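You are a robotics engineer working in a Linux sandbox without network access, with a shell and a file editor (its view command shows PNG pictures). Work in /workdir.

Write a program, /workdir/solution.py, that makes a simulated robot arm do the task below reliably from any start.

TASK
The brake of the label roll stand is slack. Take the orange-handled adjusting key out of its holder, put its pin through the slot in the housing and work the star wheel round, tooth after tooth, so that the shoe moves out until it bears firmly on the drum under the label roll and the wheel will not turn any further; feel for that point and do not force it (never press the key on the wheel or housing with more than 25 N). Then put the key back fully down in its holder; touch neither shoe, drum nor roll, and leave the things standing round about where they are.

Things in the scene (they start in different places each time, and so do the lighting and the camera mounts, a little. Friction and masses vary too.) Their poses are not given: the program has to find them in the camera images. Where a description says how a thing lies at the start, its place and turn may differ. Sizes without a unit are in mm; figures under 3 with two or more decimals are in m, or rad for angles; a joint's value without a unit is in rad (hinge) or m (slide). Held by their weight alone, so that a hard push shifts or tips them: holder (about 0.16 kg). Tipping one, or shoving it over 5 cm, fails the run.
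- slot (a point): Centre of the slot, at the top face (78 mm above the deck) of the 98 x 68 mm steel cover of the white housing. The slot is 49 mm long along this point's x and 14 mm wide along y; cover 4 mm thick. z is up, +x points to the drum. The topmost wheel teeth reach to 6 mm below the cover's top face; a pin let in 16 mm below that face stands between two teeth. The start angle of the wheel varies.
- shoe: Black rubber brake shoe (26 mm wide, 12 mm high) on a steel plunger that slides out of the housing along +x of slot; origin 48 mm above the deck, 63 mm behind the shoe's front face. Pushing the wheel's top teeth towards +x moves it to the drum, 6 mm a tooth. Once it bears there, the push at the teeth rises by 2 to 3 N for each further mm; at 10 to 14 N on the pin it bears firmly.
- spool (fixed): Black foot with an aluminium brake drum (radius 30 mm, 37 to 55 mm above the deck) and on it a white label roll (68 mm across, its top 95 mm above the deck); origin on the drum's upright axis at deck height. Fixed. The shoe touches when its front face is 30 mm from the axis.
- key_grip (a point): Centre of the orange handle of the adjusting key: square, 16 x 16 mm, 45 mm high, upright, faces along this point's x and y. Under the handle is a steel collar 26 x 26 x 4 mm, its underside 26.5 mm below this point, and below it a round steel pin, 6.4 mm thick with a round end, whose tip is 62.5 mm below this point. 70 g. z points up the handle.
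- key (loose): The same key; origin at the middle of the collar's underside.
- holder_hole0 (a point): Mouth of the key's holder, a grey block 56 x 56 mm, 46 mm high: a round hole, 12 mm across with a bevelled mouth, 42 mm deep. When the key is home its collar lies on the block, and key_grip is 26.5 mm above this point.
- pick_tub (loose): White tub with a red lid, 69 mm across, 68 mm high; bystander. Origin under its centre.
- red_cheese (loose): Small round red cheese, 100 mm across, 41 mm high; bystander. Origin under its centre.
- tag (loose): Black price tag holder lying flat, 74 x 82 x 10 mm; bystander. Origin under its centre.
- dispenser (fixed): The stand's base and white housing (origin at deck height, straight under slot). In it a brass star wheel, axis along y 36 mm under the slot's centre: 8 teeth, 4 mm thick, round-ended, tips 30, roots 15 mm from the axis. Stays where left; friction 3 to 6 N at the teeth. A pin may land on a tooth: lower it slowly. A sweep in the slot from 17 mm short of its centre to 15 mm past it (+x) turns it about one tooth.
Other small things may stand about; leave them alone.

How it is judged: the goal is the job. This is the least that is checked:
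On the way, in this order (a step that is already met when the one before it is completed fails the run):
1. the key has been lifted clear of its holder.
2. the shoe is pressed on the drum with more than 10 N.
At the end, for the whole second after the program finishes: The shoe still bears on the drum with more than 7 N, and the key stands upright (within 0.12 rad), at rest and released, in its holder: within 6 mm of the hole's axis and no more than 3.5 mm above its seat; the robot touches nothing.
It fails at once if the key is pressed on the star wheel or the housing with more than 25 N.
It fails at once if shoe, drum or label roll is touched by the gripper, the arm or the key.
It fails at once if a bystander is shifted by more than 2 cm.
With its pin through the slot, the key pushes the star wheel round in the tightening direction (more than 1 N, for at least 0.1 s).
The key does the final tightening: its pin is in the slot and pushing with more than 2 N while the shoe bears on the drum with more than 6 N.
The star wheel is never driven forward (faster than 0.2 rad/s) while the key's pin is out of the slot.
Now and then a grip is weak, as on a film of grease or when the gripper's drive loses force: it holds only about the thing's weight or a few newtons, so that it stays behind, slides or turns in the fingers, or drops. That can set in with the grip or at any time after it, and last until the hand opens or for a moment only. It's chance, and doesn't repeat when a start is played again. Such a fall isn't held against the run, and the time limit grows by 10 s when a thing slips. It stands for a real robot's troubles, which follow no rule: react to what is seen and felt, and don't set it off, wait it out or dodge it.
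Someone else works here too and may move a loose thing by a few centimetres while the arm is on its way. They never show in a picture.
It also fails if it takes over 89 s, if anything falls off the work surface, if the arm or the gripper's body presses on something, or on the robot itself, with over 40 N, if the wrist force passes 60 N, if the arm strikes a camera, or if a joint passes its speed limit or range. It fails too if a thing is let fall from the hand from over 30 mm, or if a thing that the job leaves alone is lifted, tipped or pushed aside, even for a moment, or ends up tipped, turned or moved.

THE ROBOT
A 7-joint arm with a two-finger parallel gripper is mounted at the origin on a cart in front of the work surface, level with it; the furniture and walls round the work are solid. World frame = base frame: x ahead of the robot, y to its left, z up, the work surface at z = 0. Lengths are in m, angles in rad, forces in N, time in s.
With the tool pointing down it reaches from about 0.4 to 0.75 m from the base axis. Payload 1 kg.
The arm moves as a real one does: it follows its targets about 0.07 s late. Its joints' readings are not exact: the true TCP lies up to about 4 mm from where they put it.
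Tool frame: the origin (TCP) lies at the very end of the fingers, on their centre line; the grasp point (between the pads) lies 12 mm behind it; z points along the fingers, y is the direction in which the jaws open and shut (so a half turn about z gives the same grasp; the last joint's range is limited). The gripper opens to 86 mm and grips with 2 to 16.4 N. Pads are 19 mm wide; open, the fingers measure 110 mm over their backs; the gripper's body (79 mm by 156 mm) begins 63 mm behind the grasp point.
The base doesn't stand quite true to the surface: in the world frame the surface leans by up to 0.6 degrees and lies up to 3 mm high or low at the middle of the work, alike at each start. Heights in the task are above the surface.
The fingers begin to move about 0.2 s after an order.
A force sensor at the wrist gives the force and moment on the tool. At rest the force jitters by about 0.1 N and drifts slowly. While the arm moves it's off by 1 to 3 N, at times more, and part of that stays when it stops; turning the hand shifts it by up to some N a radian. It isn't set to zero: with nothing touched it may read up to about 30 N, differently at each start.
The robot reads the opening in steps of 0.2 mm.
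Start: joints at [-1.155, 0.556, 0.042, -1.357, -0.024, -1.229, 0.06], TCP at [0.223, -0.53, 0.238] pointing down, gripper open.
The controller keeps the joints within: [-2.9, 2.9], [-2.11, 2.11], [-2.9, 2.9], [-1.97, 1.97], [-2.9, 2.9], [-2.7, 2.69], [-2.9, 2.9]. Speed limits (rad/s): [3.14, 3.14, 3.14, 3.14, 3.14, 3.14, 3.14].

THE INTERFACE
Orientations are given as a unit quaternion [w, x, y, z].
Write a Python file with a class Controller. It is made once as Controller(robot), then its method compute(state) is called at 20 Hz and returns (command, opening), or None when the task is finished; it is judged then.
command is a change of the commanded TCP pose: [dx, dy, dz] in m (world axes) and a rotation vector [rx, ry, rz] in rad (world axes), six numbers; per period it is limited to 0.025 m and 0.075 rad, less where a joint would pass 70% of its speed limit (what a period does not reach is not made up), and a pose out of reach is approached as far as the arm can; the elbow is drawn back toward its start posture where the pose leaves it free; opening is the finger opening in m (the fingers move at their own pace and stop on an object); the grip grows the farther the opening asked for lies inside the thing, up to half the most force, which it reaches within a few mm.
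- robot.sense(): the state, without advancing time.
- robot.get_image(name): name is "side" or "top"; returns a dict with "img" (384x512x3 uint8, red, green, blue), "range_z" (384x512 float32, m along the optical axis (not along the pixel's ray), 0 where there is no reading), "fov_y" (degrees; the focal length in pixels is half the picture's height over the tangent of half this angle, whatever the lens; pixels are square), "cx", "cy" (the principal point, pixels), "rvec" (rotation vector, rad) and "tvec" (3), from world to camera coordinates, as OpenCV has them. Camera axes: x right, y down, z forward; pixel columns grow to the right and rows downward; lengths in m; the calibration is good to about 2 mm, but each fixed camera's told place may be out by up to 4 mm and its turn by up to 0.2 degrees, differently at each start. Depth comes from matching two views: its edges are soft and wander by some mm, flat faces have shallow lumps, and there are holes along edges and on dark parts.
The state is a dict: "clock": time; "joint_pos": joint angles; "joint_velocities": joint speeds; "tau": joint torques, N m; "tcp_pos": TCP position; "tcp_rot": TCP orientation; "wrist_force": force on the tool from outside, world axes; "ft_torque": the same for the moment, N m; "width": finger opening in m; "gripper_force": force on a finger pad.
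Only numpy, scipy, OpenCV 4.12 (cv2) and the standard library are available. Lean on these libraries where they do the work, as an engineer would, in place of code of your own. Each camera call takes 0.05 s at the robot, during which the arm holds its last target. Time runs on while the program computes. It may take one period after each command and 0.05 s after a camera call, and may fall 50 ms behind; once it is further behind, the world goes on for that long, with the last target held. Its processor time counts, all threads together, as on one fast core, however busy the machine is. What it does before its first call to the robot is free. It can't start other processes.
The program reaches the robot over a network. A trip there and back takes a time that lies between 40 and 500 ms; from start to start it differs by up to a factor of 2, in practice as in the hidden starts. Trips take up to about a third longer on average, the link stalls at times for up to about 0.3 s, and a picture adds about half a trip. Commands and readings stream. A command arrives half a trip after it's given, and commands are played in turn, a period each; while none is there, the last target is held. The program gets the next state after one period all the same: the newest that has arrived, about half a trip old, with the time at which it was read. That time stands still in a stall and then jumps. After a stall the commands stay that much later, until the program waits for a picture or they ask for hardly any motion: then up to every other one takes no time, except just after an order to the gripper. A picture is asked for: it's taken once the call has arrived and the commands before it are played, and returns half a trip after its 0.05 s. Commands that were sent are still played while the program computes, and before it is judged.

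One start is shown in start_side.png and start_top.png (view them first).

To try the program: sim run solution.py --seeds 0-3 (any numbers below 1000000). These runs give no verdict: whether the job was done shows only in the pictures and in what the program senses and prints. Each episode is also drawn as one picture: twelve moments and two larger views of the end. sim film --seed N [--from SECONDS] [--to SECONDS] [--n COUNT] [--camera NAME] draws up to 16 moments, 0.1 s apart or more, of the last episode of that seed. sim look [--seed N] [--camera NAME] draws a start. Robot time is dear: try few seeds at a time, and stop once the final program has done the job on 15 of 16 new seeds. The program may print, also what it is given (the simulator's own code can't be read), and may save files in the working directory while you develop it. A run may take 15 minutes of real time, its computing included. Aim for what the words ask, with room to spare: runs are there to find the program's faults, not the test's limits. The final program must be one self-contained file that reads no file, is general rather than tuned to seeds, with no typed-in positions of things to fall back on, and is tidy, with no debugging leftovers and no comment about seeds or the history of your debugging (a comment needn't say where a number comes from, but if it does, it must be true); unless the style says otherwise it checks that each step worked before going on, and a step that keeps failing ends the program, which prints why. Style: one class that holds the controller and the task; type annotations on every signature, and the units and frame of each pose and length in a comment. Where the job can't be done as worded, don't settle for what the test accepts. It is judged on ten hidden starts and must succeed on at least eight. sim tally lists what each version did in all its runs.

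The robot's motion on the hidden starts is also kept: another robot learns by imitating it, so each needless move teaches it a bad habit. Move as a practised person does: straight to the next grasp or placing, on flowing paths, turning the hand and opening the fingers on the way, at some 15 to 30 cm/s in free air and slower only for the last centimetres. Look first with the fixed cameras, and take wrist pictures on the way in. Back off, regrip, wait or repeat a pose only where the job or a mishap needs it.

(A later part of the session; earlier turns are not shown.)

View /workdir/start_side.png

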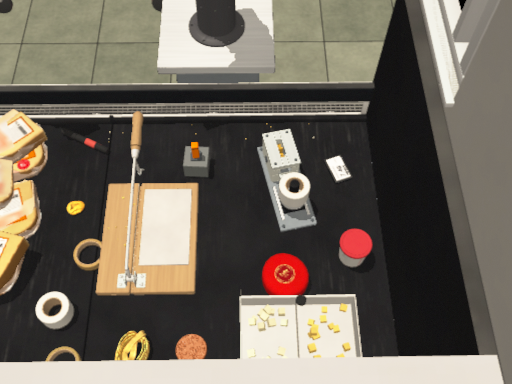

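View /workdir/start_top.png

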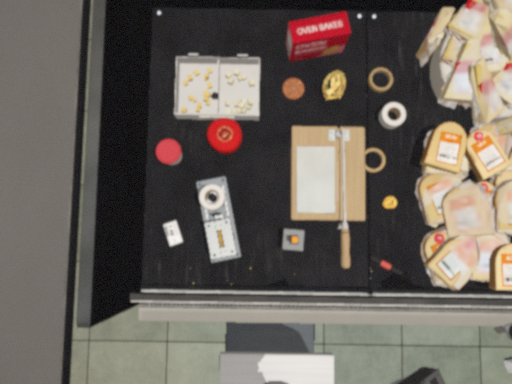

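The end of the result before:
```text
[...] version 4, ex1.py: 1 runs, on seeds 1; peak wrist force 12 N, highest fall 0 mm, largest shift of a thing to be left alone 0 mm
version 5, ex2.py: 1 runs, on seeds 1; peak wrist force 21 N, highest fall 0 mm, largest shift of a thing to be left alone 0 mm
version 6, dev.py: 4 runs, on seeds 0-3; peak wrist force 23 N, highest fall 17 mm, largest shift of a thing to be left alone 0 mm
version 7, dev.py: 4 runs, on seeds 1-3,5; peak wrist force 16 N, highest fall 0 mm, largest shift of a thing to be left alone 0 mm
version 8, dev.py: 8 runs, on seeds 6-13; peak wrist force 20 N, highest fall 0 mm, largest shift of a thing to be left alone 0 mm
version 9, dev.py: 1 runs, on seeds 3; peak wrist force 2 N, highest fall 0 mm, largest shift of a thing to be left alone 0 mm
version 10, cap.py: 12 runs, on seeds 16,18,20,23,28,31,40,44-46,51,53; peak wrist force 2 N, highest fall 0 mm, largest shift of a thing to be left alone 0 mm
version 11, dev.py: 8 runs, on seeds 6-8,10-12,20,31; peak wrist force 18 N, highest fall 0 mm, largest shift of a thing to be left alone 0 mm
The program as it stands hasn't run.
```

```bash
cd /workdir && sed -n 254,540p solution.py
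```

```bash
cd /workdir && python summ.py 28143 15962 1753 20013 44230 25656 62909 60482
```

```text
            if self.stale < 2:
                # Under load the command runs ahead, the arm dips and a pried key slides down.
                goal = min(WORK_RADIUS, (0.0195 + 0.018 * self._lean()) / np.sin(max(pin[0], 0.1)))
                if pushes:
                    goal /= np.cos(np.clip(pin[0] - angle, 0.0, 0.5))
                    goal += 0.00015 * max(push, 0.0) * np.cos(angle) ** 2 + PRY_DROP * pried
                spare = 2.0 + 0.5 * max(push, 0.0) - outward            # N, before the pin rises
                inward = max(min(sink, 7.0 * (pin[2] - goal), 0.005 * spare), -0.012)
                if (radius - pin[2] < 0.35 * sink) if inward > 0.0 else (
                        pin[2] < max(radius + 0.003, goal)):
                    pin[2] -= inward * DT
                if pushes or pin[2] < goal + 0.003 or spare < 0.5:
                    give = 0.0004 * max(push - 4.0, 0.0) + PRY_LAG * max(pried - 0.001, 0.0)
                    rest = (end - pin[0]) * WORK_RADIUS + give
                    speed = min(0.0035 * (9.0 - load), 5.0 * rest)
                    pin[0] += np.clip(speed, 0.004, 0.016) / pin[2] * DT
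                pin[1] += 0.002 * (sideways - np.clip(sideways, -1.2, 1.2)) * DT
            yield from self._step(*self._pin_pose(pin))
        return "the pin does not get on"

    def _back_out(self, next_entry: Optional[Array]) -> Steps:
        """Lift the pin without turning the wheel back, and go on to `next_entry` (wheel
        coordinates), if any. The stroke's last readings arrive only now, and may be firm."""
        here = self._pin_reading()[0]
        free = self._pin_pose(here + [0.0, 0.0, 0.001])[0]
        x = min(here[2] * np.sin(here[0]), 0.017)       # m, slot frame: clear of the slot's end
        top = np.array([np.arctan2(x, COVER_RADIUS), here[1], np.hypot(x, COVER_RADIUS)])
        way = [free, self._pin_pose(top)[0]]
        if next_entry is not None:
            way += [self._pin_pose(next_entry + [0.0, 0.0, rise])[0] for rise in (0.003, 0.0)]
        for command in self._glide(way, self.rot, 0.055, 0.03 if next_entry is None else 0.014):
            yield command
            place, force = self._pin_reading()
            self.tight |= place[2] < ENGAGED_RADIUS and force[0] >= FIRM_PUSH

    def _return_key(self) -> Steps:
        """Carry the key to its holder, let it down until the collar lies on the block, let go."""
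        high = self.seat[2] + CARRY_RISE
        upright = self._down(self.key[2])
        way = [[*self.pos[:2], high], [*self.key[:2] - self.hand_bias, high]]
        yield from self._glide(way, upright, straight=0.015)
        self._find_holder(self._look("side"))
        self._tare()
        yield from self._let_down(np.array([*self.holder[:2] - self.hand_bias, self.seat[2]]))
        self.holding = False
        self.opening = OPEN_WIDTH
        yield from self._wait(0.4)
        yield from self._glide([[*self.pos[:2], LOOK_HEIGHT]], upright, 0.15)
        self.key = self._find_key(self._look("side"))
        if self.key is None:
            raise RuntimeError("the key is not in its holder")

    def _let_down(self, home: Array) -> Steps:
        """Feel the pin into the hole; `home` (m, world) is the TCP with the key fully down."""
        shifts = [(0, 0), (5, 0), (-5, 0), (0, 5), (0, -5), (10, 0), (-10, 0), (15, 0), (-15, 0)]
        for shift in np.array(shifts) / 1000:           # m, along the tool's x and y
            goal = home + self.rot.apply([*shift, 0.0]) * [1.0, 1.0, 0.0]
            mouth = goal + (PIN_LENGTH + 0.007) * UP
            way = [[*mouth[:2], max(self.pos[2] - 0.03, mouth[2]) + 0.002], mouth]
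            yield from self._glide(way, self.rot, 0.12, 0.014)
            for rise, speed in ((PIN_LENGTH - 0.007, 0.014), (0.010, 0.04), (0.0008, 0.016)):
                if (yield from self._feel(goal + rise * UP, speed, 0.4 * speed, limit=3.5)):
                    yield from self._ease_off(0.0)
                    break
            if self.pos[2] - home[2] < PIN_LENGTH - 0.008:
                return
            yield from self._glide([self.pos + 0.005 * UP], self.rot, 0.05)
        raise RuntimeError("the pin does not find the holder's hole")

    # ---------------------------------------------------------------- the pin in the slot

    def _wheel_centre(self) -> Array:
        """The wheel's centre (m, world as the arm reads it); its height comes from the touch on
        the collar."""
        xy = self.slot[:2] - self.hand_bias
        deck = self.seat[2] - COLLAR_TOP + self.slope @ (xy - self.seat[:2])
        return np.array([*xy, deck + COVER_TOP - AXIS_DEPTH])

    def _lean(self) -> float:
        """The key's lean in the slot, rad. It draws the wrist in, which the elbow allows only
        some way out from the base."""
        return np.clip(2.9 * (np.hypot(*self.slot[:2]) - 0.42), 0.0, MOST_LEAN)

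    def _pin_pose(self, pin: Array) -> tuple[Array, Rotation]:
        """The TCP pose (m, world) that puts the pin's end at `pin` (wheel coordinates)."""
        axes = self._turn(self.slot[2])
        rot = (Rotation.from_rotvec(-self._lean() * axes[:, 1])
               * self._down(self._wrap(self.slot[2], np.pi)))
        ball = self._wheel_centre() + axes @ [pin[2] * np.sin(pin[0]), pin[1], pin[2] * np.cos(pin[0])]
        return ball - rot.apply(BALL_REACH * UP), rot

    def _pin_reading(self) -> tuple[Array, Array]:
        """The pin's end in wheel coordinates, and the force on it (N): against the teeth's way,
        along the slot's y, and outward from the wheel's axis."""
        axes = self._turn(self.slot[2])
        x, y, z = (self.state["tcp_pos"] + self._tool().apply(BALL_REACH * UP)
                   - self._wheel_centre()) @ axes
        x -= PRY_LAG * max(self.state["width"] - HANDLE_WIDTH, 0.0)
        angle = np.arctan2(x, z)
        force = Rotation.from_euler("y", -angle).apply(self._force() @ axes)
        return np.array([angle, y, np.hypot(x, z)]), force * [-1.0, 1.0, 1.0]

    # ---------------------------------------------------------------- motion and touch

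    def _tool(self) -> Rotation:
        return Rotation.from_quat(self.state["tcp_rot"], scalar_first=True)

    def _force(self) -> Array:
        """Contact force on the tool, N, world axes."""
        return self.state["wrist_force"] - self.zero

    def _grip(self) -> float:
        """Force on a finger pad, N, with brief dips left out."""
        return max(self.grips)

    def _tare(self) -> None:
        self.zero = np.median(self.forces, axis=0)

    def _step(self, pos: Array, rot: Rotation) -> Steps:
        """Command the TCP pose (m, world) for one period."""
        change = np.concatenate([pos - self.pos, (rot * self.rot.inv()).as_rotvec()])
        self.pos, self.rot, self.speed = pos, rot, np.linalg.norm(change[:3]) / DT
        yield change, self.opening

    def _wait(self, seconds: float) -> Steps:
        for _ in range(round(seconds / DT)):
            yield from self._step(self.pos, self.rot)

    def _glide(self, way: Sequence[Sequence[float]], rot: Rotation, speed: float = 0.28,
               end_speed: float = 0.0, straight: float = 0.0, limit: float = np.inf) -> Steps:
        """Move the TCP through `way` (m, world) with rounded corners, turning to `rot`.

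        The first `straight` m are neither rounded nor turned in. Speeds are in m/s. Returns
        True if, well past them, a lasting force over `limit` (N) stopped the move.
        """
        accel, spin = 0.5, 0.8                          # m/s^2, mean rad/s
        path = self._rounded(np.vstack([self.pos, *way]), straight)
        gaps = np.linalg.norm(np.diff(path, axis=0), axis=1) + 1e-9
        along = np.concatenate([[0.0], np.cumsum(gaps)])
        heading = np.diff(path, axis=0) / gaps[:, None]
        bend = np.linalg.norm(np.diff(heading, axis=0), axis=1) / gaps[1:]
        start, turn = self.rot, (rot * self.rot.inv()).as_rotvec()
        speed = min(speed, spin * (along[-1] - straight) / (np.linalg.norm(turn) + 1e-9))
        pace = np.concatenate([[self.speed], np.sqrt(accel / (bend + 1e-9)), [end_speed]])
        pace = np.minimum(pace, np.where(along < straight, min(speed, 0.12), speed))
        reach = pace[None] ** 2 + 2 * accel * np.abs(along[:, None] - along[None])
        pace = np.sqrt(reach.min(axis=1))
        times = np.concatenate([[0.0], np.cumsum(2 * gaps / (pace[1:] + pace[:-1]))])
        for time in np.linspace(0.0, times[-1], int(np.ceil(times[-1] / DT)) + 1)[1:]:
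            s = np.interp(time, times, along)
            if s > 2 * straight and np.linalg.norm(np.median(self.forces, 0) - self.zero) > limit:
                return True
            u = np.clip((s - straight) / (along[-1] - straight), 0.0, 1.0)
            pos = np.array([np.interp(s, along, axis) for axis in path.T])
            yield from self._step(pos, Rotation.from_rotvec(turn * u * u * (3 - 2 * u)) * start)
        return False

    @staticmethod
    def _rounded(points: Array, straight: float) -> Array:
        """Dense path through `points` (m, world), rounded except for its first `straight` m."""
        legs = np.diff(points, axis=0)
        lengths = np.linalg.norm(legs, axis=1) + 1e-9
        u = np.linspace(0.0, 1.0, 41)[1:, None]
        parts = [points[:1]]
        for i in range(1, len(points) - 1):
            before = lengths[0] - straight if i == 1 else lengths[i - 1] / 2
            after = lengths[i] if i == len(points) - 2 else lengths[i] / 2
            enter = points[i] - legs[i - 1] / lengths[i - 1] * np.clip(before, 0.0, 0.06)
            leave = points[i] + legs[i] / lengths[i] * min(after, 0.06)
            parts.append(parts[-1][-1] + u * (enter - parts[-1][-1]))
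            parts.append((1 - u) ** 2 * enter + 2 * u * (1 - u) * points[i] + u ** 2 * leave)
        path = np.vstack([*parts, parts[-1][-1] + u * (points[-1] - parts[-1][-1])])
        along = np.concatenate([[0.0], np.cumsum(np.linalg.norm(np.diff(path, axis=0), axis=1))])
        even = np.linspace(0.0, along[-1], 60)
        return np.stack([np.interp(even, along, axis) for axis in path.T], axis=1)

    def _feel(self, goal: Sequence[float], speed: float, lead: float, limit: float) -> Steps:
        """Creep to `goal` (m, world) at `speed` (m/s); True if over `limit` N is felt first.

        The command stays within `lead` m of the last reading, so late news cannot build force.
        """
        for _ in range(int(6.0 / DT)):
            rest = np.asarray(goal) - self.pos
            distance = np.linalg.norm(rest)
            if distance < 1e-6:
                return False
            if -self._force() @ rest / distance > limit:
                return True
            ahead = (self.pos - self.state["tcp_pos"]) @ rest / distance
            advance = np.clip(lead - ahead, 0.0, min(speed * DT, distance))
            yield from self._step(self.pos + rest / distance * advance, self.rot)
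        return True

    def _ease_off(self, press: float) -> Steps:
        """After a touch from above, command the TCP no lower than `press` m under its reading."""
        height = max(self.pos[2], self.state["tcp_pos"][2] - press)
        yield from self._step(np.array([*self.pos[:2], height]), self.rot)

    @staticmethod
    def _down(yaw: float) -> Rotation:
        """The tool pointing down, its jaws opening along world `yaw`."""
        return Rotation.from_euler("xz", [np.pi, yaw - np.pi / 2])

    @staticmethod
    def _turn(yaw: float) -> Array:
        return np.array([[np.cos(yaw), -np.sin(yaw), 0], [np.sin(yaw), np.cos(yaw), 0], [0, 0, 1]])

    @staticmethod
    def _wrap(angle: float, period: float) -> float:
        return (angle + period / 2) % period - period / 2

    # ---------------------------------------------------------------- finding things

    def _spot_stand(self, view: View) -> Array:
        """Rough flat pose of the slot: the brass spot that has cover and roll round it."""
        body = self._grid((0.05, 0.0, 0.0), 0.11, 0.05, COVER_TOP, 0.01).reshape(-1, 3)
        on_cover = (np.abs(body[:, :2]) < [0.049, 0.034]).all(axis=1)
        on_roll = np.hypot(body[:, 0] - 0.113, body[:, 1]) < 0.034
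        expected = np.where(on_cover, COVER_TOP, np.where(on_roll, 0.095, 0.01))
        yaws = np.radians(np.arange(-180, 180, 6))
        turned = np.array([body @ self._turn(yaw).T for yaw in yaws])
        brass = cv2.blur(view["img"][..., 1] - view["img"][..., 2], (3, 3)) > 30
        best, least = None, 0.022
        for x, y, _ in self._spots(view, brass, COVER_TOP, 20, 250):
            errors = self._height_error(view, turned + [x, y, 0.0], expected)
            if errors.min() < least:
                best, least = np.array([x, y, yaws[errors.argmin()]]), errors.min()
        if best is None:
            raise RuntimeError("the label roll stand is not to be seen")
        return best

    def _fit_slot(self, view: View, guess: Array) -> Array:
        """Flat pose of the slot, from the slot and the cover's four screws."""
        blue = view["img"][..., 2] + 1.0
        blue /= cv2.morphologyEx(blue, cv2.MORPH_CLOSE, np.ones((11, 11)))      # evens out shadows
        spot = np.abs(self._grid((0, 0, 0), 0.046, 0.030, 0.0, 0.002)[..., :2])
        dark = (spot < [0.0245, 0.007]).all(-1) | (np.abs(spot - [0.04, 0.024]) < 0.0035).all(-1)
        pattern = cv2.GaussianBlur(np.float32(~dark), (0, 0), 1)
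        matches = []
        for yaw in guess[2] + np.radians(np.arange(-16, 17, 4)):
            points = self._grid((*guess[:2], yaw), 0.062, 0.046, COVER_TOP, 0.002)
            patch = self._sample(view, blue, points)
            _, score, _, at = cv2.minMaxLoc(cv2.matchTemplate(patch, pattern, cv2.TM_CCOEFF_NORMED))
            centre = points[at[1] + pattern.shape[0] // 2, at[0] + pattern.shape[1] // 2]
            matches.append((score, *centre[:2], yaw))
        start = np.array(max(matches)[1:])

        def faces(pose: Array) -> list[Array]:
            screws = [self._rect(pose, 0.003, 0.003, COVER_TOP, (x, y))
                      for x in (-0.04, 0.04) for y in (-0.024, 0.024)]
            return [self._rect(pose, 0.0245, 0.007, COVER_TOP), *screws]

        region = self._region(view, self._rect(start, 0.044, 0.029, COVER_TOP), 0)
        pose, quality = self._fit(view, blue, region, faces, [start])
        if quality < 0.6:
            raise RuntimeError("the slot is not clearly seen")
        return pose

    def _spot_holder(self, top: View, side: View) -> Array:
        """Rough flat pose of the holder: the square that both cameras see at its height, with
        the key's handle on it or hidden from sight."""
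        points = self._grid((0.52, 0.0, 0.0), 0.18, 0.42, HOLDER_TOP, OUTLINE_PITCH)
        slack = np.ones((3, 3), np.uint8)
        score = sum(cv2.dilate(self._squares(view, points - [*shift, 0.0]), slack)
                    for view, shift in ((top, -self.side_bias), (side, self.side_bias)))
        handle = cv2.dilate(np.float32(side["orange"] | side["wood"]), slack)
        score *= self._sample(side, handle, points - [*self.side_bias, 0.0] + 0.03 * UP)
        score *= np.linalg.norm(points[..., :2] - self.slot[:2], axis=-1) > 0.06
        if score.max() < 0.4:
            raise RuntimeError("the key's holder is not to be seen")
        return points.reshape(-1, 3)[score.argmax()] * [1.0, 1.0, 0.0]

    def _find_holder(self, view: View) -> None:
        """Update the holder's pose from the side view; it may have been moved some cm."""
        last = self.holder[:2] - self.side_bias
        points = self._grid((*last, 0.0), 0.11, 0.11, HOLDER_TOP, OUTLINE_PITCH)
        likeliest = points.reshape(-1, 3)[self._squares(view, points).argmax(), :2]
        guesses = [last] if np.linalg.norm(likeliest - last) < 0.006 else [last, likeliest]
        pose, strength = max((self._fit_holder(view, guess) for guess in guesses),
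                             key=lambda fit: fit[1])
        if strength < 0.25:
            raise RuntimeError("the key's holder is not to be seen")
        self.holder = pose + [*self.side_bias, 0.0]

    def _squares(self, view: View, points: Array) -> Array:
        """For each point of a level grid (m, world): how well the edges round it follow the
        outline of the holder's top, at most 1, and less where bare deck is seen inside."""
```

```text
== 28143 slot [578.1 135.6  19.7] slope [0.3 2.4] seat 50.9 hb [3.6 3.2] key [(466.0, 3.1, -17.3), (466.2, 3.0, -18.9), (466.3, 2.9, -13.6)] j4 -1.90
   take_key 0.5 (6.5s) F 14.5 
   st 9.8 (5.0s) first [17.8 -0.2 26.0] [ 2.8 -0.1  0.9] amax 53 r 25.2-32.4 push med 4.0 max 7.2 back -2.2 |F| 8.3 fy 1.0 w 16.2 g 8.9
   st 15.8 (3.6s) first [-5.2 -0.2 31.0] [1.7 0.6 2.7] amax 53 r 25.0-32.2 push med 2.1 max 4.5 back -1.1 |F| 4.6 fy 0.9 w 16.0 g 8.7
   st 20.1 (3.1s) first [16.9 -1.3 26.7] [2.0 0.1 0.5] amax 51 r 25.3-32.6 push med 3.6 max 6.6 back -1.2 |F| 7.8 fy 0.9 w 16.0 g 8.8
   st 24.2 (3.4s) first [-7.1 -0.0 25.7] [ 2.3 -0.3  0.7] amax 53 r 24.5-32.1 push med 2.3 max 4.7 back -2.5 |F| 4.7 fy -1.1 w 16.0 g 8.9
   st 28.5 (3.1s) first [18.4  0.5 26.5] [1.7 0.5 1.1] amax 52 r 25.2-32.7 push med 3.4 max 6.1 back -2.2 |F| 7.3 fy -0.7 w 16.0 g 8.9
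   st 32.4 (3.2s) first [-5.5 -0.1 30.5] [1.2 0.2 1.9] amax 18 r 25.2-26.8 push med 10.2 max 10.8 back 9.0 |F| 11.4 fy 0.8 w 19.9 g 8.4
   return_key 36.1 (6.1s) F 2.2 last held dz 0.8 w 16.0 F [ 0.2 -0.3 -0.0]
== 15962 slot [425.0  74.6  17.9] slope [-2.9  4.1] seat 50.0 hb [3.9 2.6] key [(436.1, -152.5, 7.1), (436.2, -152.7, 6.6), (434.4, -151.3, 12.3)] j4 -1.96
   take_key 0.4 (5.9s) F 11.3 
   st 9.3 (4.5s) first [-3.4 -0.2 32.3] [-0.2 -0.7  2.2] amax 53 r 24.9-32.1 push med 3.1 max 4.8 back -0.8 |F| 5.0 fy -1.0 w 16.2 g 8.8
   st 14.8 (3.0s) first [10.6 -0.2 26.1] [2.3 0.1 0.7] amax 52 r 25.2-28.7 push med 3.6 max 4.6 back -1.1 |F| 4.6 fy 0.8 w 16.2 g 8.8
   st 18.6 (2.6s) first [10.2 -0.7 25.9] [2.9 0.2 0.7] amax 37 r 25.3-28.6 push med 4.9 max 11.6 back 2.4 |F| 12.0 fy 1.1 w 16.2 g 8.2
   return_key 21.6 (6.0s) F 2.3 last held dz 0.8 w 16.0 F [ 0.6 -0.1 -0.3]
== 1753 slot [523.3 224.5  20.9] slope [-3.1  2.5] seat 51.0 hb [-0.4 -1.2] key [(441.5, -10.2, -12.8), (441.6, -10.1, -12.9), (441.1, -10.6, -8.7)] j4 -1.95
   take_key 0.4 (6.2s) F 14.1 
   st 9.8 (4.5s) first [-4.5 -0.0 29.4] [1.9 0.0 1.5] amax 53 r 27.3-29.0 push med 3.5 max 4.0 back -0.9 |F| 4.3 fy 1.3 w 16.2 g 8.8
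   st 15.2 (3.4s) first [ 8.5  0.0 26.0] [2.3 0.7 1.4] amax 53 r 25.0-29.8 push med 3.4 max 4.4 back -1.1 |F| 4.7 fy 1.1 w 16.2 g 8.7
   st 19.5 (3.1s) first [ 8.4 -0.8 26.0] [ 2.2 -0.1  0.4] amax 51 r 25.0-33.2 push med 3.2 max 4.5 back -4.5 |F| 5.9 fy 0.7 w 16.2 g 8.2
   st 23.4 (3.4s) first [20.1 -0.2 26.3] [ 1.8 -0.4  1.0] amax 55 r 25.2-27.9 push med 4.0 max 13.8 back -0.6 |F| 13.8 fy 0.9 w 16.0 g 8.5
   return_key 27.3 (6.1s) F 2.2 last held dz 0.8 w 16.0 F [ 0.6  0.8 -0.4]
== 20013 slot [466.5  83.6   6.5] slope [-2.0  5.7] seat 50.3 hb [2.6 4.3] key [(411.4, -119.2, -1.4), (411.5, -118.6, -2.6), (410.5, -119.4, 1.8)] j4 -1.96
   take_key 0.6 (6.6s) F 18.4 
   st 10.2 (4.5s) first [13.4 -0.4 26.0] [2.8 0.0 0.5] amax 53 r 25.1-31.6 push med 3.7 max 4.5 back -1.3 |F| 4.6 fy 1.0 w 16.0 g 8.6
   st 15.5 (3.2s) first [10.1 -0.3 26.0] [ 2.0 -0.4  0.2] amax 52 r 25.0-29.6 push med 3.7 max 4.6 back -0.4 |F| 4.6 fy 0.7 w 16.0 g 8.8
   st 19.6 (2.9s) first [ 8.4 -0.2 26.1] [ 2.2 -0.2  0.1] amax 47 r 25.0-29.6 push med 3.9 max 13.9 back 2.8 |F| 14.2 fy -0.8 w 16.0 g 8.7
   return_key 23.0 (6.4s) F 2.7 last held dz 0.8 w 16.0 F [-0.1  1.3 -0.2]
== 44230 slot [441.3 106.6  16.9] slope [-4.0  4.7] seat 49.9 hb [ 2.7 -0.7] key [(388.5, -197.6, 12.1), (389.8, -197.7, 15.1)] j4 -1.95
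   take_key 0.6 (6.1s) F 15.2 
   st 10.1 (4.5s) first [-4.4  0.8 36.1] [0.5 0.2 2.0] amax 53 r 28.0-34.6 push med 4.1 max 5.0 back -1.0 |F| 5.0 fy 0.6 w 16.0 g 8.2
   st 15.5 (3.2s) first [15.3 -0.0 25.8] [2.1 0.1 1.0] amax 26 r 24.5-24.9 push med 8.9 max 11.2 back 10.1 |F| 12.5 fy 0.7 w 19.7 g 8.2
   return_key 19.3 (6.5s) F 16.8 last held dz 0.8 w 16.0 F [-0.3  0.7  0.3]
== 25656 slot [440.3 242.3  28.3] slope [-2.6  5.3] seat 49.8 hb [4.8 2.7] key [(413.2, -187.2, -12.3), (413.4, -186.3, -10.7), (413.0, -186.3, -13.4)] j4 -1.96
   take_key 0.5 (5.9s) F 15.8 
   st 10.0 (4.4s) first [-4.3 -0.7 30.4] [ 1.1 -1.5  1.8] amax 52 r 24.9-28.8 push med 4.3 max 5.0 back -1.1 |F| 5.4 fy -1.8 w 16.0 g 8.2
   st 15.3 (2.7s) first [10.7 -1.4 25.6] [ 2.6 -0.0  0.3] amax 44 r 25.0-28.6 push med 4.0 max 14.0 back 4.4 |F| 14.4 fy 1.0 w 16.0 g 8.7
   return_key 18.5 (6.8s) F 2.3 last held dz 0.8 w 16.0 F [-0.3  1.0 -0.3]
== 62909 slot [445.1 161.3  -4.0] slope [-4.1  2.2] seat 50.0 hb [ 3.7 -2.8] key [(402.1, -172.7, -3.8), (402.5, -172.7, -1.2), (402.4, -171.1, -0.3)] j4 -1.95
   take_key 0.5 (6.1s) F 14.8 
   st 10.0 (4.3s) first [21.5 -0.2 25.6] [ 3.3 -0.0  1.1] amax 52 r 24.9-29.1 push med 3.9 max 4.9 back -0.7 |F| 4.9 fy -1.0 w 16.0 g 8.7
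   st 15.2 (3.0s) first [10.6 -0.4 26.1] [ 1.9 -0.8  0.5] amax 52 r 25.1-29.3 push med 3.8 max 4.7 back -1.2 |F| 4.8 fy -0.8 w 16.0 g 8.7
   st 19.1 (2.6s) first [10.8 -0.4 25.5] [3.9 0.1 0.6] amax 40 r 25.1-29.1 push med 4.5 max 14.3 back 7.0 |F| 14.8 fy 0.8 w 16.0 g 8.9
   return_key 22.0 (6.6s) F 4.8 last held dz 0.8 w 16.0 F [ 0.8 -0.1  0.1]
== 60482 slot [434.8 191.3  38.2] slope [-3.1  4.0] seat 49.8 hb [3.3 0.6] key [(422.0, -174.5, 7.5), (422.2, -172.6, 5.6), (422.1, -172.5, 6.6)] j4 -1.96
   take_key 0.5 (6.0s) F 12.6 
   st 9.9 (5.9s) first [-3.0  1.1 32.9] [0.7 0.0 2.0] amax 52 r 25.6-32.9 push med 2.6 max 4.5 back -0.9 |F| 13.8 fy 1.0 w 16.0 g 8.2
   st 16.7 (2.9s) first [ 9.8 -0.3 26.0] [2.4 0.2 0.7] amax 52 r 25.3-29.6 push med 4.2 max 4.7 back -1.5 |F| 4.8 fy -1.2 w 17.1 g 8.2
   st 20.5 (3.2s) first [ 9.2 -0.1 26.0] [ 2.2 -0.3  0.7] amax 50 r 25.4-28.9 push med 4.4 max 13.0 back 2.7 |F| 13.2 fy 0.7 w 17.1 g 8.2
   return_key 24.1 (6.6s) F 2.4 last held dz 0.8 w 16.0 F [-0.1  0.0  0.1]
```

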